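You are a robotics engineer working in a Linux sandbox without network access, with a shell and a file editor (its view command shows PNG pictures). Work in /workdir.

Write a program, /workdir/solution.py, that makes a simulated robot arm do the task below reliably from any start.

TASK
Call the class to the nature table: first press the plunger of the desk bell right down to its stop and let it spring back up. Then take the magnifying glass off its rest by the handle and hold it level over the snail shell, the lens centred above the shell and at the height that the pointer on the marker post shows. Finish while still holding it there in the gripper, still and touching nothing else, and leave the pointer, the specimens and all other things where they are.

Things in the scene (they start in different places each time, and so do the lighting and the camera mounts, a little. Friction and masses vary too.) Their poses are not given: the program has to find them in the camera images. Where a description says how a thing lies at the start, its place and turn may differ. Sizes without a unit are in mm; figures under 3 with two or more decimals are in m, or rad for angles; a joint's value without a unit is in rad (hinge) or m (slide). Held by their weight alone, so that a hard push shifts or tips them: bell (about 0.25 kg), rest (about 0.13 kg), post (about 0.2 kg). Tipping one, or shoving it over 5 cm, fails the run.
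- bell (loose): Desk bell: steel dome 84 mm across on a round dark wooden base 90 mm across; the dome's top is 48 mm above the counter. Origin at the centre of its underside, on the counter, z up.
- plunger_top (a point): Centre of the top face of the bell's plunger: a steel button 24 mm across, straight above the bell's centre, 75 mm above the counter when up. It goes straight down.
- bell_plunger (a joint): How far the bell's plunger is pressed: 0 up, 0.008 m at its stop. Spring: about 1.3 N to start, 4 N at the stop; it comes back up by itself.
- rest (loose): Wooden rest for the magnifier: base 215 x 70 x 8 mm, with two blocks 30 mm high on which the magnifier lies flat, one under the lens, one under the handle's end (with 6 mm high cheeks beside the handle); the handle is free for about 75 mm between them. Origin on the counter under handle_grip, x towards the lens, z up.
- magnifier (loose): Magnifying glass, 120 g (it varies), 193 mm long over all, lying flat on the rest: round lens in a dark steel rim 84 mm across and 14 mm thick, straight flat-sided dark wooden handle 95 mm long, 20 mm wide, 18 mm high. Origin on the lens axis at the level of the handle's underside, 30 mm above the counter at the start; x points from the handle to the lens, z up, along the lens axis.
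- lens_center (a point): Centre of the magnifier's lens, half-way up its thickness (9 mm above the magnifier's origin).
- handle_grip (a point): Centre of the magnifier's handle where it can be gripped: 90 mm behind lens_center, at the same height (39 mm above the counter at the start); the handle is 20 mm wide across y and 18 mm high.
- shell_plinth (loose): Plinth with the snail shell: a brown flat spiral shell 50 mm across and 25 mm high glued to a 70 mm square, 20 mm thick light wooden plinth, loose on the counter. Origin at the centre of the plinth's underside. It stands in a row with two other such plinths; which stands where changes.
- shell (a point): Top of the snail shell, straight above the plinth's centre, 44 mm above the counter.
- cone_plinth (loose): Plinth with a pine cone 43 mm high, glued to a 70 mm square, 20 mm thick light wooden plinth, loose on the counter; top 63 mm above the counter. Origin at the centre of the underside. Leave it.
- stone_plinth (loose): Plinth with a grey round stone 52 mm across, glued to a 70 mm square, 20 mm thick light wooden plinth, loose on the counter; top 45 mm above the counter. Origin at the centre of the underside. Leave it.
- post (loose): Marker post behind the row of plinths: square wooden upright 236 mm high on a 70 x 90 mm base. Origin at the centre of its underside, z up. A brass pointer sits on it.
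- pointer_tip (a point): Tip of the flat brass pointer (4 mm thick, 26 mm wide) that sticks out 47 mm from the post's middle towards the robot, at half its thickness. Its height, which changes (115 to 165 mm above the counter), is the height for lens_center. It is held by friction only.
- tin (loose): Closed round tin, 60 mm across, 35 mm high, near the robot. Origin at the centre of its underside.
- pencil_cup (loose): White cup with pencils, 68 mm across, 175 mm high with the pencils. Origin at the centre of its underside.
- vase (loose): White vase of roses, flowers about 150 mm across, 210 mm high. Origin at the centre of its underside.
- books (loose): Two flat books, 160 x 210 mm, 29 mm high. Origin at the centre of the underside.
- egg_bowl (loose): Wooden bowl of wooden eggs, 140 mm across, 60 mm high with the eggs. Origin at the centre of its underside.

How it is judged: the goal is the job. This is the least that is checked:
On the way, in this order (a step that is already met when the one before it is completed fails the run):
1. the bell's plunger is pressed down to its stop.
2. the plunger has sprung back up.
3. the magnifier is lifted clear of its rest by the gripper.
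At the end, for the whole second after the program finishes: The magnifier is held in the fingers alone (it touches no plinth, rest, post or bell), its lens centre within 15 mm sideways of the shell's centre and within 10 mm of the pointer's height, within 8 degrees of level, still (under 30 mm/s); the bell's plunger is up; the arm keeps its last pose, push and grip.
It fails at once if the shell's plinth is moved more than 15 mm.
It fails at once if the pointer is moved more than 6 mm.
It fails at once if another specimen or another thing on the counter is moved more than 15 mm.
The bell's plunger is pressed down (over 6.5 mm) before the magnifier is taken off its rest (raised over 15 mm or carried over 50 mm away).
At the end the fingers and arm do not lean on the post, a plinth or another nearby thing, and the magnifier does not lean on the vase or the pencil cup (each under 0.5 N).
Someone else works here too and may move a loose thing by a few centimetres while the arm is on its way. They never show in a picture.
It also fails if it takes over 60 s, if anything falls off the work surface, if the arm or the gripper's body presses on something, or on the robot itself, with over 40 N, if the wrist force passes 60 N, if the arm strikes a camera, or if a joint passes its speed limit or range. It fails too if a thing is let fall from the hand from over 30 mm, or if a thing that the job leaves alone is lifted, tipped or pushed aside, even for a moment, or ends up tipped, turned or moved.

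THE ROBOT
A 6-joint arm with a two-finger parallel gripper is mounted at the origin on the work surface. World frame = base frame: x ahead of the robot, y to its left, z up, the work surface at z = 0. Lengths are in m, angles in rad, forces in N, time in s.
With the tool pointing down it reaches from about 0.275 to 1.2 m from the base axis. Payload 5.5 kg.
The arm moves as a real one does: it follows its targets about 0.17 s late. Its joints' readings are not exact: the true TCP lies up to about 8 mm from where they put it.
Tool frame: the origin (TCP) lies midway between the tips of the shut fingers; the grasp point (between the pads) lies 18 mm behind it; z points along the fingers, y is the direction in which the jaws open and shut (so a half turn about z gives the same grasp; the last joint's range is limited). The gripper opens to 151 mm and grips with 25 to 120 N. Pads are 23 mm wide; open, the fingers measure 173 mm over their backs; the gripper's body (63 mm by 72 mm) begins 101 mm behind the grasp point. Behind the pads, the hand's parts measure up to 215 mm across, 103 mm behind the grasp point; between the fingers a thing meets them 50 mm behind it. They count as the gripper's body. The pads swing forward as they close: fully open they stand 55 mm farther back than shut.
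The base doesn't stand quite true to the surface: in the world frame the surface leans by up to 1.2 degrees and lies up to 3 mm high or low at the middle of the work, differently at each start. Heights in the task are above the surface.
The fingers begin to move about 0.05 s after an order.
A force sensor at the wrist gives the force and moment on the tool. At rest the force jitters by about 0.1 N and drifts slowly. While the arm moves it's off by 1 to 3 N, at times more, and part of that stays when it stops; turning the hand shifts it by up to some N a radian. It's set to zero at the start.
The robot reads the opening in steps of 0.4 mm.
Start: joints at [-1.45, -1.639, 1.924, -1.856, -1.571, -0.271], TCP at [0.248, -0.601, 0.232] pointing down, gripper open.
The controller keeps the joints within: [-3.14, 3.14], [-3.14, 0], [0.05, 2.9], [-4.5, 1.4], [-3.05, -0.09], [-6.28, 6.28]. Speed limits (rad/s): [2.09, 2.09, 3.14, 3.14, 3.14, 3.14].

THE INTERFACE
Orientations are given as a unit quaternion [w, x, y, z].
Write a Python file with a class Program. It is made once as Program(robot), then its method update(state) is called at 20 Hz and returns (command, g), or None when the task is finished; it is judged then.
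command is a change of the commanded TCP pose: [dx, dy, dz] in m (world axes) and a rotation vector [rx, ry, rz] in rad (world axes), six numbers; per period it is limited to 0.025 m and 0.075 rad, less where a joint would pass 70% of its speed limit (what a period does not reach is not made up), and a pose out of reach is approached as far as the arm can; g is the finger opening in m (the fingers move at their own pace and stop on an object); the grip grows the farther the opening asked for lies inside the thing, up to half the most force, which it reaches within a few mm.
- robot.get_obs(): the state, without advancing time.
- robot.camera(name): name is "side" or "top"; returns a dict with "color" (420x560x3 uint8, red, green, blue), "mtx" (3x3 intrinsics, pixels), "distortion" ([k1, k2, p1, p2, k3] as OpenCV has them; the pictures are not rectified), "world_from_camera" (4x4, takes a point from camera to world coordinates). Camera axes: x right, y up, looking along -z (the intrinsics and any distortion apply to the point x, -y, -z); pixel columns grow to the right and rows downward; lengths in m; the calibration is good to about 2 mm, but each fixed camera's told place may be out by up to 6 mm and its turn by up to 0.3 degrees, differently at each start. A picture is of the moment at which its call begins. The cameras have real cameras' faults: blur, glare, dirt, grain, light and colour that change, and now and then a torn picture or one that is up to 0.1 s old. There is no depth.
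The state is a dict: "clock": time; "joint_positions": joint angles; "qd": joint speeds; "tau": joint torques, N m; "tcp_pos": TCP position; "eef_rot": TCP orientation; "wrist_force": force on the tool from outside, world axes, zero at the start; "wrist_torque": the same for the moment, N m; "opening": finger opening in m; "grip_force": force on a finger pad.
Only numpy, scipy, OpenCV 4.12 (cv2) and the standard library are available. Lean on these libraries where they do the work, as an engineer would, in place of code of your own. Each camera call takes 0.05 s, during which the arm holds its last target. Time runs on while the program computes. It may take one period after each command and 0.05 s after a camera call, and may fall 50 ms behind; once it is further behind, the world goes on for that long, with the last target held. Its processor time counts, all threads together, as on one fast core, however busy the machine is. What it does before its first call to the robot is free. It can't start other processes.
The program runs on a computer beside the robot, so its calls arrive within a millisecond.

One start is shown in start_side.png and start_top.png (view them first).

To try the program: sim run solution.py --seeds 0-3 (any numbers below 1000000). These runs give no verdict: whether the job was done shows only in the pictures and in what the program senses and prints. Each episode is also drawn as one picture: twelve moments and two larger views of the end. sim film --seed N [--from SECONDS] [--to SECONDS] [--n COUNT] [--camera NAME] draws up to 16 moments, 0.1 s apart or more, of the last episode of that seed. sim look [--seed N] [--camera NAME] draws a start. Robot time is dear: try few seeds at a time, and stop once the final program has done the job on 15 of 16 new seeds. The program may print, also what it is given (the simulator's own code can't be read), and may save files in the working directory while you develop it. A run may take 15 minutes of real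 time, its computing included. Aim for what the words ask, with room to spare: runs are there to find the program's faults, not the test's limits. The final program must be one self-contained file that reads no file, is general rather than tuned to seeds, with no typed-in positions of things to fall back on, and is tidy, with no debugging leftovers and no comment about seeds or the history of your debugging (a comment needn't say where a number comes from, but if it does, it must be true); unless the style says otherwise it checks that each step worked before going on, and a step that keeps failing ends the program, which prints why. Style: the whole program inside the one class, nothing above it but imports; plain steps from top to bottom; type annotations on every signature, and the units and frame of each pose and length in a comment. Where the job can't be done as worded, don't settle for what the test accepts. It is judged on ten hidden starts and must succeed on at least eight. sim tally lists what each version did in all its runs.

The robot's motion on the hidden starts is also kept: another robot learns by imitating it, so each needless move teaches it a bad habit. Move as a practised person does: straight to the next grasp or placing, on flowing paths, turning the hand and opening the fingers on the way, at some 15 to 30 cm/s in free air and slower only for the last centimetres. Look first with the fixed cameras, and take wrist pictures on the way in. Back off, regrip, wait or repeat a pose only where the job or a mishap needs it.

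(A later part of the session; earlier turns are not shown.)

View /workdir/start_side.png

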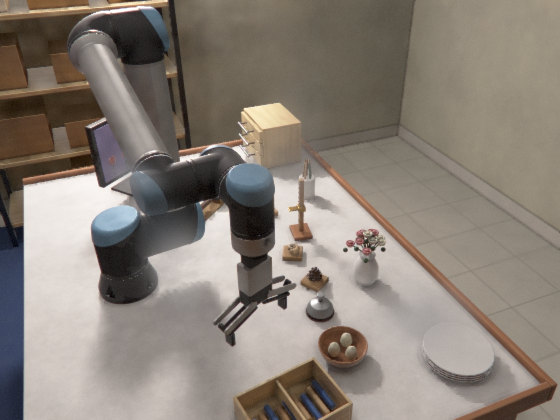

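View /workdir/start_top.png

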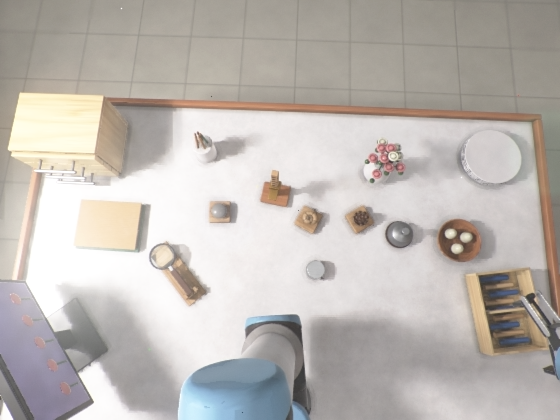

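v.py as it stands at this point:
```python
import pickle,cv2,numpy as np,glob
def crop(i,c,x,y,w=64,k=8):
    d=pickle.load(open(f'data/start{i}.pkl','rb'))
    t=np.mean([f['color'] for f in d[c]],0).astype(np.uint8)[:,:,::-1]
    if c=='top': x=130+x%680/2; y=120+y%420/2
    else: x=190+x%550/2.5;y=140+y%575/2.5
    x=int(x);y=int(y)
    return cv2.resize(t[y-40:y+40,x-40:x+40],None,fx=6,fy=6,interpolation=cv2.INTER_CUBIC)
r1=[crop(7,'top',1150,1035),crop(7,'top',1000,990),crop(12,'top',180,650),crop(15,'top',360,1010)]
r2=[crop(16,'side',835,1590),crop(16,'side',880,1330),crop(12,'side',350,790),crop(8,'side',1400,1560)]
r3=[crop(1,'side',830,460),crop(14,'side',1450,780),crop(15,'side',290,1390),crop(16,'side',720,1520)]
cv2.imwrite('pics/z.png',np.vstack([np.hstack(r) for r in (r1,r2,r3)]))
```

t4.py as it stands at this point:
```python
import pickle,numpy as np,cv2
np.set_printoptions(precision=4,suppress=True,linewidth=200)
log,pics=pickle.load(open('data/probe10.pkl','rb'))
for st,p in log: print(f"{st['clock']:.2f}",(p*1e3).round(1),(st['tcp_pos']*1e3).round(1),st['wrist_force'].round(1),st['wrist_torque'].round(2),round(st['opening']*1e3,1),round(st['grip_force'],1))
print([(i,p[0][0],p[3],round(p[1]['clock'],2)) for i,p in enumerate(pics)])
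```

```bash
cd /workdir; cat > solution.py <<'E'
from collections import deque
from typing import Any, Callable, Generator, Iterator, Optional

import cv2
import numpy as np
from scipy import fft
from scipy.linalg import null_space
from scipy.spatial.transform import Rotation


class Program:
    """Ring the bell, then hold the magnifier over the shell at the pointer's height.

    Things are found by drawing their shapes and correlating the drawing with the pictures.
    Every sighting feeds one least-squares estimate of the things' places together with the
    errors of the cameras, the counter and the joints, so the hand and its goal share a frame.

    Unless a comment says otherwise, lengths are in m, angles in rad, forces in N, times in s,
    and points in the world frame. A yaw is a turn about world z. The hand always points down;
    the hand frame has its origin at the TCP, x along the tool's x and z up.
    """

    Shape = list[tuple[np.ndarray, tuple]]   # convex parts in drawing order: corners, RGBA
    Point = tuple[np.ndarray, np.ndarray]    # (A, b): the point lies at A @ estimate + b
    Order = tuple[np.ndarray, float]         # pose change (world axes), finger opening

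    PERIOD = 0.05
    SPEED, CLIMB, ACCELERATION = 0.24, 0.16, 0.9   # m/s level, m/s up or down, m/s^2
    TURN_RATE = 0.7                                # rad/s
    TRIES = 3
    UP = np.array([0.0, 0.0, 1.0])

    # Heights above the counter.
    PLUNGER_UP, PLUNGER_STOP = 0.075, 0.067
    LENS_ON_REST = 0.039
    TRAVEL_HEIGHT = 0.115                    # of the fingertips, clear of all low things

    GRIP_TO_LENS = 0.085                     # along the handle, from the pads to the lens centre
    TIPS_TO_LENS = 0.015                     # height of the lens centre above the fingertips
    OPEN, SQUEEZE = 0.048, 0.010             # finger openings asked for around the handle

    # Yaws, in degrees, at which each thing is first looked for.
    THINGS = {"bell": (0,), "magnifier": range(-60, 61, 15), "post": (-15, 0, 15),
              "shell": (0, 30, 60), "cone": (0, 30, 60), "stone": (0, 30, 60),
              "vase": (0,), "cup": (0,)}
    # Tall things to steer round: centre along the thing's own x, and radius.
    TALL = {"post": (-0.015, 0.036), "vase": (0.0, 0.075), "cup": (0.0, 0.036)}
    MIN_SCORE = 0.5                          # correlation below which a match is no sighting

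    # Layout of the estimate.
    CAMERA = {"top": 0, "side": 6}           # shift (3) and turn (3) from the told pose
    COUNTER = slice(12, 15)                  # height at MIDDLE, slope along x, slope along y
    JOINTS = slice(15, 21)                   # true angle less the reading
    SLIP = slice(21, 24)                     # lens centre less its planned place, hand frame
    POINTER = 24                             # height above the counter less POINTER_MIDDLE
    PLACE = {name: slice(25 + 2 * i, 27 + 2 * i) for i, name in enumerate(THINGS)}   # x, y
    SPREAD = np.array(([0.003] * 3 + [0.0025] * 3) * 2 + [0.002, 0.01, 0.01] + [0.0025] * 6
                      + [0.002, 0.001, 0.003] + [1.0] * (1 + 2 * len(THINGS)))   # prior sigmas
    MIDDLE = np.array([0.55, 0.0])           # x, y of the middle of the work
    POINTER_MIDDLE = 0.140

    def __init__(self, robot: Any) -> None:
        cv2.setNumThreads(1)
        self.robot = robot
        self.shapes = self.build_shapes()
        self.estimate = np.zeros(len(self.SPREAD))
        self.evidence: dict[tuple, deque] = {}    # recent equations by subject, source and stage
        self.yaws: dict[str, float] = {}          # of the things found
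        self.seen: dict[str, float] = {}          # clock at each subject's latest sighting
        self.strays: dict[str, np.ndarray] = {}   # x, y of sightings away from the known place
        self.stage = "start"
        self.pictures = 0
        self.steps = self.job()

    def update(self, state: dict) -> Optional[Order]:
        self.state = state
        try:
            return next(self.steps, None)
        except RuntimeError as reason:
            print(f"Stopped: {reason}")
            return None

    # ---------------------------------------------------------------- the job

    def job(self) -> Iterator[Order]:
        self.target = self.state["tcp_pos"].copy()   # commanded TCP position
        self.yaw = self.hand_yaw(self.state)         # commanded yaw of the hand
        self.velocity = np.zeros(3)                  # commanded, m/s
        self.survey()
        yield from self.attempt(self.ring_bell, "the plunger did not go down and spring back")
        yield from self.attempt(self.take_magnifier, "the fingers did not get the handle")
        yield from self.attempt(self.show_shell, "the lens was not seen over the shell")
        print(f"Holding the lens over the shell, {1000 * self.pointer_height():.0f} mm up.")

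    def attempt(self, step: Callable[[], Generator], failure: str) -> Iterator[Order]:
        for _ in range(self.TRIES):
            if (yield from step()):
                return
            print(f"Try failed: {failure}.")
        raise RuntimeError(f"{failure} in {self.TRIES} tries.")

    def survey(self) -> None:
        """Find every thing from above, then add the side view, which shows the pointer."""
        needed = {"bell", "magnifier", "post", "shell"}
        for _ in range(self.TRIES):
            self.evidence.clear()
            self.seen.clear()
            top, side = self.photograph("top", 3), self.photograph("side", 3)
            self.search(top)
            if needed <= set(self.yaws):
                for view in (top, side, top, side):
                    for name in self.yaws:
                        self.sight_thing(view, name)
                    self.sight_pointer(side)
                if needed | {"pointer"} <= set(self.seen):
                    return
        missing = (needed - set(self.yaws)) or (needed | {"pointer"}) - set(self.seen)
        raise RuntimeError(f"could not find: {', '.join(sorted(missing))}.")

    def ring_bell(self) -> Generator[Order, None, bool]:
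        """Press the plunger to its stop with the shut fingertips and feel it follow them up."""
        self.stage = "bell"
        yield from self.glide(lambda: (self.spot("bell", self.PLUNGER_UP + 0.004),
                                       self.yaws["magnifier"]), 0.0, within=0.004)
        unloaded = self.state["wrist_force"][2]

        def push() -> float:
            return max(self.state["wrist_force"][2] - unloaded, 2 * self.state["grip_force"])

        floor = self.target[2] - 0.028       # past the stop, short of the dome
        while push() < 7.0:
            if self.target[2] < floor:
                return False
            speed = np.interp(push(), [1.5, 3.0], [0.018, 0.007])
            yield self.order(-speed * self.PERIOD * self.UP, 0.0, 0.0)
        stop = self.state
        sprung = False
        while (rise := self.state["tcp_pos"][2] - stop["tcp_pos"][2]) < 0.005:
            self.velocity = 0.035 * self.UP
            yield self.order(self.velocity * self.PERIOD, 0.0, 0.0)
            sprung |= rise > 0.002 and push() > 0.8

        (tips_a, tips_b) = self.hand_point(stop, np.zeros(3))
        (stop_a, stop_b) = self.thing_point("bell", self.PLUNGER_STOP)
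        row, value = (tips_a - stop_a)[2:], (stop_b - tips_b)[2:]
        if not sprung or abs(row @ self.estimate - value) > 0.012:
            return False
        self.record(("bell", "touch", self.stage), row, value, 0.0005)
        return True

    def take_magnifier(self) -> Generator[Order, None, bool]:
        """Straddle the handle and close on it gently."""
        self.stage = "magnifier"

        def goal() -> tuple[np.ndarray, float]:
            yaw = self.yaws["magnifier"]
            lens = self.spot("magnifier", self.LENS_ON_REST)
            return lens - self.turn(yaw) @ self.lens_in_hand(), yaw

        yield from self.glide(goal, self.OPEN, within=0.001)
        for opening in np.linspace(self.OPEN, self.SQUEEZE, 11)[1:]:
            yield self.order(np.zeros(3), 0.0, opening)
        for _ in range(8):
            if self.holding():
                return True
            yield self.order(np.zeros(3), 0.0, self.SQUEEZE)
        lifted = self.target + 0.06 * self.UP
        yield from self.glide(lambda: (lifted, self.yaw), self.OPEN, within=0.01)
        return False

    def show_shell(self) -> Generator[Order, None, bool]:
        """Carry the lens over the shell, come to rest and check it in the pictures."""
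        self.stage = "shell"
        yaw = self.showing_yaw()

        def goal() -> tuple[np.ndarray, float]:
            return self.spot("shell", self.pointer_height()), yaw

        yield from self.glide(goal, self.SQUEEZE, within=0.001)
        for _ in range(3):
            self.watch()
            yield self.order(np.zeros(3), 0.0, self.SQUEEZE)
        if not self.holding():
            raise RuntimeError("the magnifier slipped from the fingers.")
        lens = self.locate(self.hand_point(self.state, self.lens_in_hand(), slips=True))
        fresh = all(self.state["clock"] - self.seen.get(name, -np.inf) < 1.5
                    for name in ("lens", "shell"))
        return fresh and "shell" not in self.strays and np.linalg.norm(lens - goal()[0]) < 0.004

    def holding(self) -> bool:
        return 0.014 < self.state["opening"] < 0.023 and self.state["grip_force"] > 30

    def lens_in_hand(self) -> np.ndarray:
        """The planned place of the lens centre, hand frame."""
        return np.array([self.GRIP_TO_LENS, 0.0, self.TIPS_TO_LENS])

    def showing_yaw(self) -> float:
        """The least turn that keeps the hand well clear of tall things at the shell."""
        lens = self.estimate[self.PLACE["shell"]]

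        def cost(yaw: float) -> float:
            hand = lens - self.GRIP_TO_LENS * self.turn(yaw)[:2, 0]
            crowding = sum(max(0.0, radius + 0.085 - np.linalg.norm(hand - centre))
                           for centre, radius in self.obstacles())
            return abs(yaw - self.yaw) + 50 * crowding

        return min([self.yaw, *np.radians(np.arange(-45, 46, 5))], key=cost)

    # ---------------------------------------------------------------- motion

    def order(self, shift: np.ndarray, turn: float, opening: float) -> Order:
        self.target = self.target + shift
        self.yaw += turn
        return np.r_[shift, 0.0, 0.0, turn], opening

    def glide(self, goal: Callable[[], tuple[np.ndarray, float]], opening: float,
              within: float) -> Iterator[Order]:
        """Arc up, across and down to a goal (point, yaw) that is kept under watch.

        The point that goes there is the TCP, or the lens centre once the magnifier is held.
        """
        carrying = self.stage == "shell"
        lead = self.lens_in_hand() if carrying else np.zeros(3)
        funnel = 0.08 if carrying else 0.015     # level distance over which it leaves the travel height
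        start, began = self.target.copy(), self.state["clock"]
        looked, distance = began, np.inf
        while self.state["clock"] < began + 12.0:
            period = self.PERIOD
            if self.state["clock"] - looked > (0.0 if distance < 0.12 else 0.27):
                looked = self.state["clock"]
                self.watch()
                period *= 2                      # the picture took a period too

            point, yaw = goal()
            now = dict(self.state, tcp_pos=self.target)
            here = self.locate(self.hand_point(now, lead, slips=carrying, yaw=self.yaw))
            level, distance = np.linalg.norm((point - here)[:2]), np.linalg.norm(point - here)
            if distance < within and abs(yaw - self.yaw) < 0.02 and not self.strays:
                self.velocity = np.zeros(3)
                return

            travel = self.counter_height(here) + self.TRAVEL_HEIGHT
            rise = point[2] + (travel - point[2]) * (1 - np.exp(-level / funnel)) - here[2]
            climb = rise / (0.2 if rise > 0 else 0.25 + level / self.SPEED)
            clear = np.interp(rise, [0.02, 0.06], [1.0, 0.0])   # stay put until lifted clear
            if not carrying and self.state["opening"] > opening + 0.01:
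                clear = min(clear, 1.0)
            speed = clear * min(self.SPEED, np.sqrt(0.6 * level), level / 0.15)
            wanted = np.r_[speed * self.course(here[:2], point[:2]),
                           np.clip(climb, -self.CLIMB, self.CLIMB)]
            change = self.limit(wanted - self.velocity, self.ACCELERATION * period)
            self.velocity = self.limit(self.velocity + change, self.SPEED)
            rate = min(self.TURN_RATE, abs(yaw - self.yaw) / (0.15 + 0.5 * level / self.SPEED))
            yield self.order(self.velocity * period,
                             clear * rate * period * np.sign(yaw - self.yaw), opening)
        raise RuntimeError(f"could not settle at the {self.stage}.")

    def course(self, here: np.ndarray, there: np.ndarray) -> np.ndarray:
        """Unit x, y direction to a goal: straight, or round the near side of a tall thing."""
        for centre, radius in sorted(self.obstacles(), key=lambda o: np.linalg.norm(o[0] - here)):
            ends = np.array([here, there]) - centre
            ranges = np.linalg.norm(ends, axis=1)
            bearings = np.arctan2(ends[:, 1], ends[:, 0]) % (2 * np.pi)
            berth = min(radius + 0.08, ranges[1] - 0.003)
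            tangents = np.arccos(np.minimum(berth / ranges, 1.0))
            sweep = bearings[1] - bearings[0]
            if abs(sweep) > tangents.sum():
                outward = np.clip((berth - ranges[0]) / 0.03, 0.0, 1.0)
                angle = bearings[0] + np.sign(sweep) * (tangents[0] + np.pi / 2 - outward)
                return np.array([np.cos(angle), np.sin(angle)])
        return (there - here) / max(np.linalg.norm(there - here), 1e-9)

    def obstacles(self) -> list[tuple[np.ndarray, float]]:
        """Centre (x, y) and radius of each tall thing."""
        return [(self.estimate[self.PLACE[name]] + along * self.turn(self.yaws[name])[:2, 0], radius)
                for name, (along, radius) in self.TALL.items() if name in self.yaws]

    @staticmethod
    def limit(vector: np.ndarray, length: float) -> np.ndarray:
        return vector * min(1.0, length / max(np.linalg.norm(vector), 1e-9))

    @staticmethod
    def turn(yaw: float) -> np.ndarray:
        return Rotation.from_rotvec([0.0, 0.0, yaw]).as_matrix()

    @staticmethod
    def hand_yaw(state: dict) -> float:
        x_axis = Rotation.from_quat(np.roll(state["eef_rot"], -1)).as_matrix()[:, 0]
        return float(np.arctan2(x_axis[1], x_axis[0]))

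    def skeleton(self, state: dict) -> tuple[np.ndarray, np.ndarray]:
        """A point on each joint's axis, and the axes, with a UR10e's link lengths."""
        angles = state["joint_positions"]
        out, left = self.turn(angles[0])[:, :2].T
        upper, fore, wrist = (np.cos(pitch) * out - np.sin(pitch) * self.UP
                              for pitch in np.cumsum(angles[1:4]) + [0, 0, np.pi / 2])
        links = [np.zeros(3), 0.1807 * self.UP, 0.6127 * upper, 0.5716 * fore,
                 0.1742 * left, 0.1199 * wrist]
        return np.cumsum(links, axis=0), np.array([self.UP, left, left, left, wrist, -self.UP])

    # ---------------------------------------------------------------- the estimate

    def locate(self, point: Point) -> np.ndarray:
        return point[0] @ self.estimate + point[1]

    def spot(self, name: str, height: float) -> np.ndarray:
        return self.locate(self.thing_point(name, height))

    def pointer_height(self) -> float:
        return self.POINTER_MIDDLE + self.estimate[self.POINTER]

    def counter_height(self, at: np.ndarray) -> float:
        return self.estimate[self.COUNTER] @ np.r_[1.0, at[:2] - self.MIDDLE]

    def thing_point(self, name: str, height: float) -> Point:
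        """The point at a height above a thing's origin, square to the leaning counter."""
        a = np.zeros((3, len(self.estimate)))
        a[:2, self.PLACE[name]] = np.eye(2)
        a[:, self.COUNTER] = [[0, -height, 0], [0, 0, -height],
                              [1, *(self.estimate[self.PLACE[name]] - self.MIDDLE)]]
        return a, height * self.UP

    def hand_point(self, state: dict, offset: np.ndarray, slips: bool = False,
                   yaw: Optional[float] = None) -> Point:
        """Where a point given in the hand frame truly is; it slips if it is on the magnifier."""
        turn = self.turn(self.hand_yaw(state) if yaw is None else yaw)
        b = state["tcp_pos"] + turn @ offset
        origins, axes = self.skeleton(state)
        a = np.zeros((3, len(self.estimate)))
        a[:, self.JOINTS] = np.cross(axes, b - origins).T
        a[:, self.SLIP] = turn * slips
        return a, b

    def as_seen(self, view: dict, point: Point) -> Point:
        """Where a point seems to be to a camera that is believed to have its told pose."""
        a, first = point[0].copy(), self.CAMERA[view["name"]]
        a[:, first:first + 3] = -np.eye(3)
        a[:, first + 3:first + 6] = np.cross(self.locate(point) - view["eye"], np.eye(3)).T
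        return a, point[1]

    def record(self, key: tuple, rows: np.ndarray, values: np.ndarray, sigma: float) -> None:
        """Add the equations rows @ estimate = values and solve again, discounting outliers."""
        self.evidence.setdefault(key, deque(maxlen=4)).append((rows / sigma, values / sigma))
        equations = [(a, b, len(group)) for group in self.evidence.values() for a, b in group]
        a = np.concatenate([a for a, _, _ in equations])
        b = np.concatenate([b for _, b, _ in equations])
        share = np.concatenate([np.full(len(b), 1 / count) for _, b, count in equations])
        weights = share
        for _ in range(4):
            normal = (a.T * weights) @ a + np.diag(self.SPREAD ** -2.0)
            self.estimate = np.linalg.solve(normal, (a.T * weights) @ b)
            weights = share / (1 + ((a @ self.estimate - b) / 2) ** 2)

    def record_sighting(self, view: dict, subject: str, stage: str, seeming: Point,
                        pixel: np.ndarray, sigma: float) -> None:
        """Note that a point lies on a pixel's ray, give or take sigma."""
        across = null_space(self.ray(view, pixel)[None]).T
        self.record((subject, view["name"], stage), across @ seeming[0],
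                    across @ (view["eye"] - seeming[1]), sigma)
        self.seen[subject] = view["state"]["clock"]

    # ---------------------------------------------------------------- looking

    def search(self, view: dict) -> None:
        """Find the things anywhere in the work area; the best match claims each place."""
        coarse = dict(view, features=cv2.resize(view["features"], None, fx=0.5, fy=0.5,
                                                interpolation=cv2.INTER_AREA),
                      visible=view["visible"][::2, ::2],
                      mtx=np.array([[0.5, 0, -0.25], [0, 0.5, -0.25], [0, 0, 1]]) @ view["mtx"])
        candidates = []
        for name, yaws in self.THINGS.items():
            x, reach = (0.74, 22) if name in self.TALL else (0.53, 36)   # m, coarse pixels
            rough = [self.fit(coarse, name, np.array([x, y, 0.0]), np.radians(yaw), reach)
                     for y in (-0.36, -0.12, 0.12, 0.36) for yaw in yaws]
            for _, origin, yaw in self.best_apart(rough)[:3]:
                candidates.append((*self.refine(view, name, origin, yaw), name))
        self.yaws = {}
        for score, origin, yaw, name in sorted(candidates, key=lambda c: -c[0]):
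            taken = any(np.linalg.norm(origin[:2] - self.estimate[self.PLACE[other]]) < 0.055
                        for other in self.yaws)
            if score > self.MIN_SCORE and name not in self.yaws and not taken:
                self.yaws[name] = yaw
                self.resettle(name, origin)

    @staticmethod
    def best_apart(fits: list[tuple]) -> list[tuple]:
        kept: list[tuple] = []
        for fit in sorted(fits, key=lambda f: -f[0]):
            if all(np.linalg.norm(fit[1] - other[1]) > 0.04 for other in kept):
                kept.append(fit)
        return kept

    def resettle(self, name: str, origin: np.ndarray) -> None:
        """Forget where a thing was and start again from a rough origin."""
        for key in [key for key in self.evidence if key[0] == name]:
            del self.evidence[key]
        if name == "post":
            self.evidence.pop(("pointer", "side", ""), None)
        self.record((name, "rough", ""), np.eye(len(self.estimate))[self.PLACE[name]],
                    origin[:2], 0.03)

    def fit(self, view: dict, name: str, origin: np.ndarray, yaw: float,
            reach: int) -> tuple[float, np.ndarray, float]:
        """Slide a thing over the counter by up to reach pixels: score, origin, yaw."""
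        score, pixel = self.match(view, self.shape_of(name), origin, self.lean(yaw), reach)
        ray = self.ray(view, pixel)
        return score, view["eye"] + ray * (origin[2] - view["eye"][2]) / ray[2], yaw

    def refine(self, view: dict, name: str, origin: np.ndarray,
               yaw: float) -> tuple[float, np.ndarray, float]:
        """Improve a nearly right origin and yaw: score, origin, yaw."""
        best = self.fit(view, name, origin, yaw, 8)
        if len(self.THINGS[name]) == 1:
            return self.fit(view, name, best[1], yaw, 4)
        for step in np.radians([8, 3]):
            scores = [self.fit(view, name, best[1], best[2] + k * step, 4)[0] for k in (-1, 0, 1)]
            best = self.fit(view, name, best[1], best[2] + step * self.peak(scores), 4)
        return best

    def watch(self) -> None:
        """Take the next camera's picture; follow the hand and whatever may have been moved."""
        self.pictures += 1
        view = self.photograph(("side", "top")[self.pictures % 2])
        self.sight_hand(view)
        for name in {self.stage, "shell", *self.TALL} & set(self.yaws):
            self.sight_thing(view, name)
        if view["name"] == "side":
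            self.sight_pointer(view)

    def sight_thing(self, view: dict, name: str) -> None:
        """Look for a thing about its place. Two like sightings elsewhere mean it was moved."""
        origin = self.locate(self.as_seen(view, self.thing_point(name, 0.0)))
        score, found, yaw = self.fit(view, name, origin, self.yaws[name], 22)
        shift = (found - origin)[:2]
        vague = name in ("vase", "cup")
        if (name, view["name"], "") in self.evidence and np.linalg.norm(shift) > (0.015 if vague else 0.008):
            score, found, yaw = self.refine(view, name, found, yaw)
            place = self.estimate[self.PLACE[name]] + (found - origin)[:2]
            earlier = self.strays.pop(name, None)
            if score < self.MIN_SCORE:
                return
            if earlier is None or np.linalg.norm(place - earlier) > 0.012:
                self.strays[name] = place
                return
            self.yaws[name] = yaw
            self.resettle(name, place)
        if score > self.MIN_SCORE:
            self.strays.pop(name, None)
            seeming = self.as_seen(view, self.thing_point(name, 0.0))
            self.record_sighting(view, name, "", seeming, self.project(view, found)[0],
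                                 0.01 if vague else 0.0012)

    def sight_pointer(self, view: dict) -> None:
        a, b = self.as_seen(view, self.thing_point("post", self.POINTER_MIDDLE))
        a[2, self.POINTER] = 1.0
        score, pixel = self.match(view, self.shapes["pointer"], self.locate((a, b)),
                                  self.lean(self.yaws["post"]), 10)
        if score > self.MIN_SCORE:
            self.record_sighting(view, "pointer", "", (a, b), pixel, 0.0012)

    def sight_hand(self, view: dict) -> None:
        """Find the fingers from the side, the wrist's cap from above, and the held lens."""
        state = view["state"]
        origins, axes = self.skeleton(state)
        speed = np.linalg.norm(state["qd"] @ np.cross(axes, state["tcp_pos"] - origins))
        if speed > 0.12:
            return
        bare = dict(view, visible=np.ones_like(view["visible"]))
        turn = self.turn(self.hand_yaw(state))
        if view["name"] == "side":
            marks = [("fingers", bare, self.hand_shape(state["opening"]), np.zeros(3), turn)]
        else:
            marks = [("cap", bare, self.shapes["cap"], 0.44 * self.UP,
                      self.turn(state["joint_positions"][0]))]
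        if self.stage == "shell":
            marks.append(("lens", dict(view, visible=view["past_arm"]), self.shapes["lens"],
                          self.lens_in_hand(), turn))
        for subject, picture, shape, offset, rotation in marks:
            seeming = self.as_seen(view, self.hand_point(state, offset, slips=subject == "lens"))
            score, pixel = self.match(picture, shape, self.locate(seeming), rotation, 9)
            if score > self.MIN_SCORE:
                self.record_sighting(view, subject, self.stage, seeming, pixel, 0.0012 + 0.03 * speed)

    def photograph(self, name: str, count: int = 1) -> dict:
        """The median of some pictures, with the state then and the pixels the arm leaves free."""
        state = self.robot.get_obs()
        shots = [self.robot.camera(name) for _ in range(count)]
        color = np.sort([shot["color"] for shot in shots], axis=0)[count // 2] if count > 1 else shots[0]["color"]
        view = dict(shots[0], name=name, state=state, features=self.features(color),
                    eye=shots[0]["world_from_camera"][:3, 3])
        (base, shoulder, elbow, wrist, bend, head), (_, left, *_) = self.skeleton(state)
        limbs = [(base, shoulder, 0.10), (shoulder, shoulder + 0.18 * left, 0.10),
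                 (shoulder + 0.18 * left, elbow + 0.18 * left, 0.08),
                 (elbow + 0.18 * left, elbow + 0.04 * left, 0.08),
                 (elbow + 0.04 * left, wrist + 0.04 * left, 0.06), (wrist + 0.02 * left, bend, 0.065),
                 (bend, head, 0.068), (head, head - 0.13 * self.UP, 0.06)]   # ends, radius
        free = np.ones(color.shape[:2], np.uint8)
        for first, last, radius in limbs:
            centres = np.linspace(first, last, 16)
            depths = (view["eye"] - centres) @ view["world_from_camera"][:3, 2]
            for pixel, depth in zip(self.project(view, centres), depths):
                if depth > 0.15 and np.abs(pixel).max() < 2000:
                    cv2.circle(free, pixel.astype(int), int(view["mtx"][0, 0] * radius / depth), 0, -1)

        def hide(shape: "Program.Shape", offset: np.ndarray) -> np.ndarray:
            origin = self.locate(self.as_seen(view, self.hand_point(state, offset)))
            turn = self.turn(self.hand_yaw(state))
            for outline in self.outlines(view, shape, origin, turn):
                cv2.fillConvexPoly(free, cv2.convexHull(np.rint(outline).astype(np.int32)), 0)
            return cv2.erode(free, np.ones((3, 3), np.uint8))

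        view["visible"] = view["past_arm"] = hide(self.hand_shape(state["opening"]), np.zeros(3))
        if self.stage == "shell":
            view["visible"] = hide(self.shapes["lens"], self.lens_in_hand())
        return view

    # ---------------------------------------------------------------- matching drawings

    @staticmethod
    def features(color: np.ndarray) -> np.ndarray:
        """Log brightness and two log colour ratios: light and tint only add constants to them."""
        mix = np.array([[1 / 3, 1 / 3, 1 / 3], [1.3, 0.0, -1.3], [-1.0, 2.0, -1.0]], np.float32)
        return cv2.transform(np.log(color.astype(np.float32) + 40), mix)

    @staticmethod
    def project(view: dict, points: np.ndarray) -> np.ndarray:
        local = (points - view["eye"]) @ view["world_from_camera"][:3, :3] * [1, -1, -1]
        return cv2.projectPoints(local.reshape(-1, 3), np.zeros(3), np.zeros(3),
                                 view["mtx"], view["distortion"])[0][:, 0]

    @staticmethod
    def ray(view: dict, pixel: np.ndarray) -> np.ndarray:
        x, y = cv2.undistortPoints(pixel.reshape(1, 1, 2), view["mtx"], view["distortion"])[0, 0]
        return view["world_from_camera"][:3, :3] @ [x, -y, -1.0]

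    @staticmethod
    def peak(scores: Any) -> float:
        """Where the parabola through three scores peaks, in steps from the middle one."""
        bend = min(scores[0] - 2 * scores[1] + scores[2], -1e-6)
        return float(np.clip(0.5 * (scores[0] - scores[2]) / bend, -1.0, 1.0))

    def lean(self, yaw: float) -> np.ndarray:
        """The rotation of a thing that stands on the counter."""
        _, along_x, along_y = self.estimate[self.COUNTER]
        return Rotation.from_rotvec([along_y, -along_x, 0.0]).as_matrix() @ self.turn(yaw)

    def outlines(self, view: dict, shape: Shape, origin: np.ndarray,
                 rotation: np.ndarray) -> list[np.ndarray]:
        """The pixels of each part's corners."""
        corners = np.concatenate([corners for corners, _ in shape])
        pixels = self.project(view, corners @ rotation.T + origin)
        return np.split(pixels, np.cumsum([len(corners) for corners, _ in shape])[:-1])

    def draw(self, view: dict, shape: Shape, origin: np.ndarray,
             rotation: np.ndarray) -> tuple[np.ndarray, np.ndarray, np.ndarray]:
        """A shape against the counter's grey: RGB patch, pixels that count, top left pixel."""
        outlines = self.outlines(view, shape, origin, rotation)
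        pixels, fine = np.concatenate(outlines), 5
        corner = np.floor(pixels.min(axis=0)).astype(int) - 3
        width, height = np.ceil(pixels.max(axis=0)).astype(int) + 4 - corner
        canvas = np.zeros((height * fine, width * fine, 4), np.uint8)
        cv2.rectangle(canvas, (0, 0), (width * fine, height * fine), (190, 190, 190, 0), -1)
        for outline, (_, color) in zip(outlines, shape):
            points = np.rint(16 * ((outline - corner + 0.5) * fine - 0.5)).astype(np.int32)
            cv2.fillConvexPoly(canvas, cv2.convexHull(points), color, shift=4)
        patch = cv2.resize(canvas, (width, height), interpolation=cv2.INTER_AREA)
        patch = cv2.GaussianBlur(patch, (0, 0), 0.6)
        mask = cv2.dilate(np.uint8(patch[..., 3] > 60), np.ones((5, 5), np.uint8))
        return patch[..., :3], mask, corner

    def match(self, view: dict, shape: Shape, origin: np.ndarray, rotation: np.ndarray,
              reach: int) -> tuple[float, np.ndarray]:
        """Correlate a drawing with the visible pixels around it: score, pixel of its origin."""
        patch, mask, corner = self.draw(view, shape, origin, rotation)
        size = (mask.shape[1] + 2 * reach, mask.shape[0] + 2 * reach)
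        crop = np.c_[np.eye(2), reach - corner]
        padded = [fft.next_fast_len(n, real=True) for n in size[::-1]]

        def spectra(features: np.ndarray, valid: np.ndarray) -> np.ndarray:
            planes = np.moveaxis(features, 2, 0).copy()
            planes -= planes.mean(axis=(1, 2), keepdims=True)
            stack = np.stack([np.ones_like(planes[0]), (planes ** 2).sum(axis=0), *planes])
            return fft.rfft2(stack * valid, padded)

        seen = spectra(*(cv2.warpAffine(view[key], crop, size, flags=cv2.INTER_NEAREST)
                         for key in ("features", "visible")))
        drawn = spectra(self.features(patch), mask).conj()
        products = [*(seen * drawn[0]), *(seen[0] * drawn[1:]), (seen[2:] * drawn[2:]).sum(axis=0)]
        sums = fft.irfft2(np.stack(products), padded)[:, :2 * reach + 1, :2 * reach + 1]
        count, seen_sum, drawn_sum = np.maximum(sums[0], 1), sums[2:5], sums[6:9]
        spreads = [np.maximum(squares - (total ** 2).sum(axis=0) / count, 1e-3 * count)
                   for squares, total in ((sums[1], seen_sum), (sums[5], drawn_sum))]
        scores = (sums[9] - (seen_sum * drawn_sum).sum(axis=0) / count) / np.sqrt(np.prod(spreads, axis=0))
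        scores *= np.clip(count / mask.sum() / 0.5, 0, 1)   # a mostly hidden shape proves little
        row, column = np.add(np.unravel_index(scores[1:-1, 1:-1].argmax(), (2 * reach - 1,) * 2), 1)
        shift = np.array([column + self.peak(scores[row, column - 1:column + 2]),
                          row + self.peak(scores[row - 1:row + 2, column])]) - reach
        return float(scores[row, column]), self.project(view, origin)[0] + shift

    # ---------------------------------------------------------------- shapes (sizes in mm)

    @staticmethod
    def part(corners: Any, color: tuple) -> Shape:
        """One convex part. A colour with alpha 0 is drawn as background and not matched."""
        return [(np.array(corners) / 1000, (*color, 255)[:4])]

    def box(self, xs: tuple, ys: tuple, zs: tuple, color: tuple, top: tuple = ()) -> Shape:
        sides = self.part([(x, y, z) for x in xs for y in ys for z in zs], color)
        return sides + (self.box(xs, ys, zs[1:], top) if top else [])

    def turned(self, profile: list[tuple], color: tuple) -> Shape:
        """A convex part turned about z from (radius, z) pairs."""
        angles = np.linspace(0, 2 * np.pi, 20, endpoint=False)
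        return self.part([(r * np.cos(a), r * np.sin(a), z) for r, z in profile for a in angles], color)

    @staticmethod
    def raised(shape: Shape, height: float) -> Shape:
        """The shape, higher by a height in m."""
        return [(corners + [0, 0, height], color) for corners, color in shape]

    def shape_of(self, name: str) -> Shape:
        if name != "post":
            return self.shapes[name]
        slider = self.raised(self.shapes["slider"], self.pointer_height())
        above = self.box((-10, 10), (-10, 10), (1000 * self.pointer_height() + 7, 236),
                         (135, 102, 65), (175, 140, 105))
        return self.shapes["post"] + slider + above

    def hand_shape(self, opening: float) -> Shape:
        """The gripper at an opening in m, hand frame."""
        out = 500 * opening
        back = 80 - np.sqrt(80 ** 2 - out ** 2)
        shape = []
        for side in (1, -1):
            shape += self.box((-12, 12), (side * out, side * (out + 11)), (back, back + 32), (35, 35, 35))
            shape += self.box((-14, 14), (side * (out + 4), side * (out + 26)), (back + 32, back + 48), (35, 35, 35))
            shape += self.part([(x, side * y, z) for x in (-6, 6) for y, z in
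                                ((out + 4, back + 40), (out + 14, back + 40), (4, 118), (14, 118))], (35, 35, 35))
        shape += self.box((-20, 20), (-30, 30), (112, 140), (45, 45, 45))
        for side in (1, -1):
            for xs in ((-24, -20), (20, 24)):
                shape += self.part([(x, side * y, z) for x in xs for y, z in
                                    ((out + 16, back + 42), (out + 32, back + 46), (16, 132), (32, 136))], (90, 90, 90))
        return shape + self.box((-26, 26), (-36, 36), (140, 215), (105, 105, 105))

    def build_shapes(self) -> dict[str, Shape]:
        """Each shape in its own frame: things from the counter, the lens from its centre."""
        wood, wood_top = (120, 92, 65), (150, 118, 85)
        plinth = self.box((-35, 35), (-35, 35), (0, 20), wood, wood_top)
        lens = (self.box((-151, -56), (-10, 10), (-9, 9), (62, 42, 38), (82, 56, 48))
                + self.box((-56, -42), (-6, 6), (-6, 6), (150, 150, 155)))
        for start in np.arange(20) * np.pi / 10:
            lens += self.part([(r * np.cos(a), r * np.sin(a), z) for r in (37, 42) for z in (-7, 7)
                               for a in (start, start + np.pi / 10)], (58, 60, 66))
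        rest = (self.box((-170, 45), (-35, 35), (0, 8), wood, wood_top)
                + self.box((-22, 22), (-22, 22), (8, 30), wood, (160, 135, 105))
                + self.box((-152, -136), (-22, 22), (8, 36), wood, wood_top))
        slider = (self.box((-16, 16), (-16, 16), (-7, 7), (150, 115, 45), (180, 145, 60))
                  + self.box((-47, -16), (-13, 13), (-2, 2), (150, 115, 45), (190, 150, 60)))
        return {
            "bell": (self.turned([(45, 0), (45, 10)], (50, 38, 36))
                     + self.turned([(42, 10), (37, 28), (24, 42), (8, 48)], (115, 115, 122))
                     + self.turned([(4, 48), (4, 70)], (90, 90, 95))
                     + self.turned([(12, 69), (12, 75)], (160, 160, 168))),
            "lens": lens,
            "magnifier": rest + self.raised(lens, self.LENS_ON_REST),
            "shell": (plinth + self.turned([(22, 20), (25, 29), (21, 37)], (115, 88, 58))
                      + self.turned([(21, 34), (16, 40)], (160, 130, 92))
                      + self.turned([(9, 40), (4, 44)], (100, 78, 55))),
            "cone": plinth + self.turned([(17, 21), (23, 32), (17, 48), (4, 63)], (58, 42, 35)),
            "stone": plinth + self.turned([(14, 20), (26, 30), (23, 39), (10, 45)], (118, 116, 112)),
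            "post": (self.box((-35, 35), (-45, 45), (0, 12), (100, 68, 50), (130, 88, 65))
                     + self.box((-10, 10), (-10, 10), (12, 236), (135, 102, 65))),
            "slider": slider,
            "pointer": (self.box((-10, 10), (-10, 10), (-50, 0), (135, 102, 65, 0)) + slider
                        + self.box((-10, 10), (-10, 10), (7, 50), (135, 102, 65, 0))),
            "vase": (self.turned([(30, 0), (43, 45), (22, 115)], (175, 175, 172))
                     + self.turned([(15, 120), (55, 170), (45, 200)], (140, 105, 108))),
            "cup": (self.turned([(34, 0), (34, 95)], (170, 170, 170))
                    + self.turned([(34, 95)], (205, 205, 205))
                    + self.turned([(12, 95), (17, 170)], (110, 88, 72))),
            "cap": (self.turned([(52, -120), (52, -10)], (40, 40, 42, 0))
                    + self.box((-120, 0), (-46, 46), (-60, -30), (60, 60, 62, 0))
                    + self.turned([(52, -10), (50, 10), (42, 20)], (100, 145, 180))),
        }
E
cat > off.py <<'E'
import os; os.environ['OPENBLAS_NUM_THREADS']='1'
import pickle,numpy as np,cv2,time,sys
from solution import Program
np.set_printoptions(precision=1,suppress=True,linewidth=220)
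class Fake:
    def __init__(s,i): s.d=pickle.load(open(f'data/start{i}.pkl','rb')); s.k={'top':0,'side':0}
    def get_obs(s): return s.d['st']
    def camera(s,n): s.k[n]+=1; return s.d[n][s.k[n]%len(s.d[n])]
def surveyed(i,P=Program):
    p=P(Fake(i)); p.survey(); return p
def overlay(p,view,shape,origin,rot,pix=None,k=4):
    t,m,o=p.draw(view,shape,origin,rot); h,w=m.shape
    sh=np.zeros(2) if pix is None else pix-p.project(view,origin)[0]
    im=cv2.getRectSubPix(view['color'],(w,h),tuple(map(float,o+sh+[(w-1)/2,(h-1)/2])))
    return cv2.resize(np.hstack([t,im])[:,:,::-1],None,fx=k,fy=k,interpolation=cv2.INTER_CUBIC)
def sheet(ims,name='z',W=1900):
    rows=[[]]
    for im in ims:
        if sum(x.shape[1]+6 for x in rows[-1])+im.shape[1]+6>W: rows.append([])
        rows[-1].append(im)
    out=[]
    for r in rows:
        h=max(x.shape[0] for x in r)+6; x=np.hstack([np.pad(a,((0,h-a.shape[0]),(0,6),(0,0))) for a in r]); out.append(np.pad(x,((0,0),(0,W-x.shape[1]),(0,0))))
    cv2.imwrite(f'pics/{name}.png',np.vstack(out))
if __name__=='__main__':
    for i in range(int(sys.argv[1]),int(sys.argv[2])):
        t=time.process_time()
        try: p=surveyed(i)
        except RuntimeError as e: print(i,e); continue
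        t=time.process_time()-t
        V=[p.photograph(c,3) for c in('top','side')]
        s=f'{i:2d} {t:.1f}s H={p.pointer_height()*1e3:.0f} '
        for n in p.THINGS:
            if n not in p.yaws: s+=f'{n} ---- '; continue
            sc=[p.fit(v,n,p.locate(p.as_seen(v,p.thing_point(n,0))),p.yaws[n],4)[0] for v in V]
            x,y=p.estimate[p.PLACE[n]]; s+=f'{n[:4]} {sc[0]:.2f} {sc[1]:4.2f} ({x:.2f},{y:5.2f}) '
        print(s)
E
python3 off.py 0 18
cat > t6.py <<'E'
from off import *
log,pics=pickle.load(open('data/probe10.pkl','rb'))
class R:
    def get_obs(s): return s.st
    def camera(s,n): return s.cam
p=surveyed(10); r=p.robot=R(); ims=[];ims2=[]
for i in (1,4,15,24,38,47,69,7,14,23,31,39,55,76):
    n,r.st,r.cam,tag=pics[i]; v=p.photograph(n); st=r.st
    if n=='side':
        o=st['tcp_pos']; R_=p.turn(p.hand_yaw(st)); sh=p.hand_shape(st['opening']); s,px=p.match(v,sh,o,R_,9); ims.append(overlay(p,v,sh,o,R_,px)); print(i,'fing',round(s,2),px-p.project(v,o)[0])
    o=st['tcp_pos']+[0,0,.44]; R_=p.turn(st['joint_positions'][0]); sh=p.shapes['cap']; s,px=p.match(dict(v,visible=v['visible']*0+1),sh,o,R_,9); print(i,n,'cap',round(s,2),px-p.project(v,o)[0])
    if i in (1,15,47) or n=='top': ims.append(overlay(p,v,sh,o,R_,px,3))
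    if i in(1,14,55,47): ims2.append((v['color'][:,:,::-1]*(.5+.5*v['visible'][...,None])+np.array([0,0,60])*(1-v['visible'][...,None])).astype(np.uint8)[:,60:500])
sheet(ims+ims2)
E
python3 t6.py
```

View /workdir/pics/z.png

```text
 0 1.6s H=153 bell 0.68 0.80 (0.59,-0.27) magn 0.73 0.06 (0.54, 0.15) post 0.85 0.68 (0.69, 0.25) shel 0.64 0.02 (0.43, 0.06) cone 0.86 0.87 (0.61,-0.02) stone ---- vase 0.57 -0.10 (0.65, 0.09) cup 0.57 0.16 (0.64, 0.20) 
 1 1.9s H=143 bell 0.68 0.14 (0.59, 0.25) magn 0.84 0.84 (0.49,-0.39) post 0.79 0.79 (0.67,-0.09) shel 0.81 0.00 (0.49, 0.15) cone 0.85 0.90 (0.64, 0.08) ston 0.66 0.78 (0.59,-0.20) vase ---- cup 0.64 -0.14 (0.60,-0.47) 
 2 1.4s H=128 bell 0.67 0.79 (0.48,-0.32) magn 0.76 0.30 (0.52, 0.16) post 0.86 0.80 (0.71,-0.06) shel 0.69 0.73 (0.70, 0.04) cone 0.85 0.61 (0.50,-0.11) ston 0.75 0.83 (0.59,-0.22) vase ---- cup 0.58 0.54 (0.72, 0.31) 
 3 1.4s H=131 bell 0.64 0.14 (0.52, 0.38) magn 0.77 0.75 (0.58,-0.26) post 0.84 0.79 (0.68, 0.00) shel 0.66 0.00 (0.49,-0.05) cone 0.84 0.48 (0.50,-0.17) ston 0.63 0.00 (0.51, 0.21) vase ---- cup 0.54 0.55 (0.73, 0.26) 
 4 1.3s H=142 bell 0.67 0.71 (0.52,-0.37) magn 0.72 0.01 (0.56, 0.33) post 0.82 0.66 (0.72, 0.22) shel 0.77 0.77 (0.65,-0.22) cone 0.84 0.75 (0.57, 0.11) ston 0.75 0.78 (0.52,-0.09) vase 0.53 0.29 (0.75,-0.24) cup 0.50 0.10 (0.81, 0.33) 
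 5 1.4s H=150 bell 0.71 0.00 (0.54, 0.28) magn 0.82 0.68 (0.56,-0.34) post 0.83 0.71 (0.67, 0.08) shel 0.77 0.66 (0.58,-0.21) cone 0.87 0.85 (0.68,-0.08) ston 0.59 0.66 (0.67, 0.24) vase ---- cup 0.66 0.14 (0.62, 0.20) 
 6 1.6s H=146 bell 0.62 0.76 (0.57,-0.26) magn 0.77 0.01 (0.58, 0.38) post 0.81 0.78 (0.67, 0.12) shel 0.81 0.10 (0.54, 0.14) cone 0.85 0.88 (0.69,-0.10) ston 0.68 0.73 (0.49,-0.09) vase 0.52 0.35 (0.73,-0.27) cup 0.57 0.37 (0.74, 0.28) 
 7 1.8s H=141 bell 0.67 0.00 (0.52, 0.36) magn 0.84 0.80 (0.66,-0.25) post 0.89 0.79 (0.66, 0.04) shel 0.77 0.83 (0.58,-0.08) cone 0.87 0.00 (0.44,-0.01) ston 0.78 0.00 (0.55, 0.19) vase 0.51 0.39 (0.75,-0.31) cup 0.56 0.28 (0.70, 0.23) 
 8 1.9s H=145 bell 0.67 0.79 (0.48,-0.39) magn 0.75 0.31 (0.45, 0.31) post 0.87 0.83 (0.70, 0.03) shel 0.76 0.63 (0.49,-0.08) cone 0.82 0.43 (0.54, 0.06) ston 0.71 0.76 (0.54,-0.24) vase ---- cup 0.55 0.28 (0.74,-0.18) 
 9 1.5s H=134 bell 0.66 0.00 (0.55, 0.30) magn 0.79 0.49 (0.51,-0.17) post 0.86 0.71 (0.73,-0.09) shel 0.69 0.67 (0.60, 0.03) cone 0.81 0.00 (0.54, 0.17) ston 0.14 0.03 (0.53,-0.05) vase ---- cup 0.50 -0.14 (0.67,-0.10) 
10 1.8s H=125 bell 0.69 0.73 (0.41,-0.36) magn 0.77 0.36 (0.63, 0.23) post 0.89 0.81 (0.71, 0.03) shel 0.70 0.77 (0.60, 0.11) cone 0.86 0.85 (0.55,-0.21) ston 0.72 0.78 (0.68,-0.09) vase 0.56 0.31 (0.70,-0.30) cup 0.59 0.33 (0.74, 0.22) 
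11 could not find: bell.
12 1.8s H=151 bell 0.55 0.14 (0.50, 0.29) magn 0.81 0.74 (0.59,-0.30) post 0.78 0.77 (0.69,-0.10) shel 0.74 0.00 (0.50, 0.10) cone 0.79 0.84 (0.67, 0.14) ston 0.64 0.51 (0.51,-0.13) vase ---- cup 0.64 0.51 (0.71, 0.29) 
13 1.9s H=130 bell 0.67 0.39 (0.63, 0.22) magn 0.81 0.60 (0.40,-0.31) post 0.87 0.78 (0.69,-0.08) shel 0.81 0.73 (0.51,-0.09) cone 0.16 0.05 (0.55, 0.05) ston 0.75 0.78 (0.59,-0.01) vase ---- cup 0.53 0.01 (0.59,-0.18) 
14 1.6s H=155 bell 0.78 0.00 (0.58, 0.35) magn 0.81 0.59 (0.54,-0.27) post 0.84 0.71 (0.75,-0.07) shel 0.64 0.18 (0.48,-0.07) cone 0.87 0.75 (0.60,-0.15) ston 0.65 0.75 (0.65, 0.11) vase ---- cup 0.59 -0.09 (0.69,-0.04) 
15 1.7s H=129 bell 0.57 0.87 (0.38,-0.27) magn 0.82 0.53 (0.51, 0.22) post 0.85 0.80 (0.67, 0.00) shel 0.75 0.78 (0.53,-0.07) cone 0.88 0.07 (0.53, 0.07) ston 0.74 0.81 (0.63,-0.13) vase ---- cup 0.51 0.06 (0.65, 0.21) 
16 1.7s H=119 bell 0.72 0.00 (0.56, 0.29) magn 0.80 0.72 (0.49,-0.44) post 0.83 0.79 (0.72,-0.02) shel 0.72 0.73 (0.51,-0.16) cone 0.86 0.89 (0.65, 0.12) ston 0.67 0.00 (0.53, 0.14) vase ---- cup 0.63 0.60 (0.72, 0.28) 
17 1.8s H=133 bell 0.52 0.70 (0.42,-0.38) magn 0.80 0.14 (0.53, 0.13) post 0.88 0.85 (0.71,-0.05) shel 0.78 0.82 (0.58, 0.00) cone 0.86 0.91 (0.66, 0.16) ston 0.75 0.60 (0.47,-0.23) vase 0.55 0.35 (0.73,-0.28) cup 0.59 -0.11 (0.66,-0.02) 
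1 fing 0.16 [-1.2 -9. ]
1 side cap 0.55 [-4.   1.2]
4 fing 0.17 [-4.5 -9. ]
4 side cap 0.58 [-3.8  1.1]
15 fing 0.21 [0.9 9. ]
15 side cap 0.61 [-3.5  1.1]
24 fing 0.12 [ 9. -9.]
24 side cap 0.65 [-2.7  2.1]
38 fing 0.07 [ 1.8 -8.9]
38 side cap 0.54 [-2.   0.1]
47 fing 0.23 [-9.   5.7]
47 side cap 0.53 [-2.4  0.4]
69 fing 0.11 [ 2.9 -1. ]
69 side cap 0.52 [-2.  -0.2]
7 top cap 0.48 [ 1.9 -0.3]
14 top cap 0.5 [ 0.2 -1.3]
23 top cap 0.61 [ 1.9 -0.3]
31 top cap 0.57 [1.7 2. ]
39 top cap 0.53 [ 2.1 -1. ]
55 top cap 0.59 [-0.7 -0.7]
76 top cap 0.61 [-1.1 -1.8]
```

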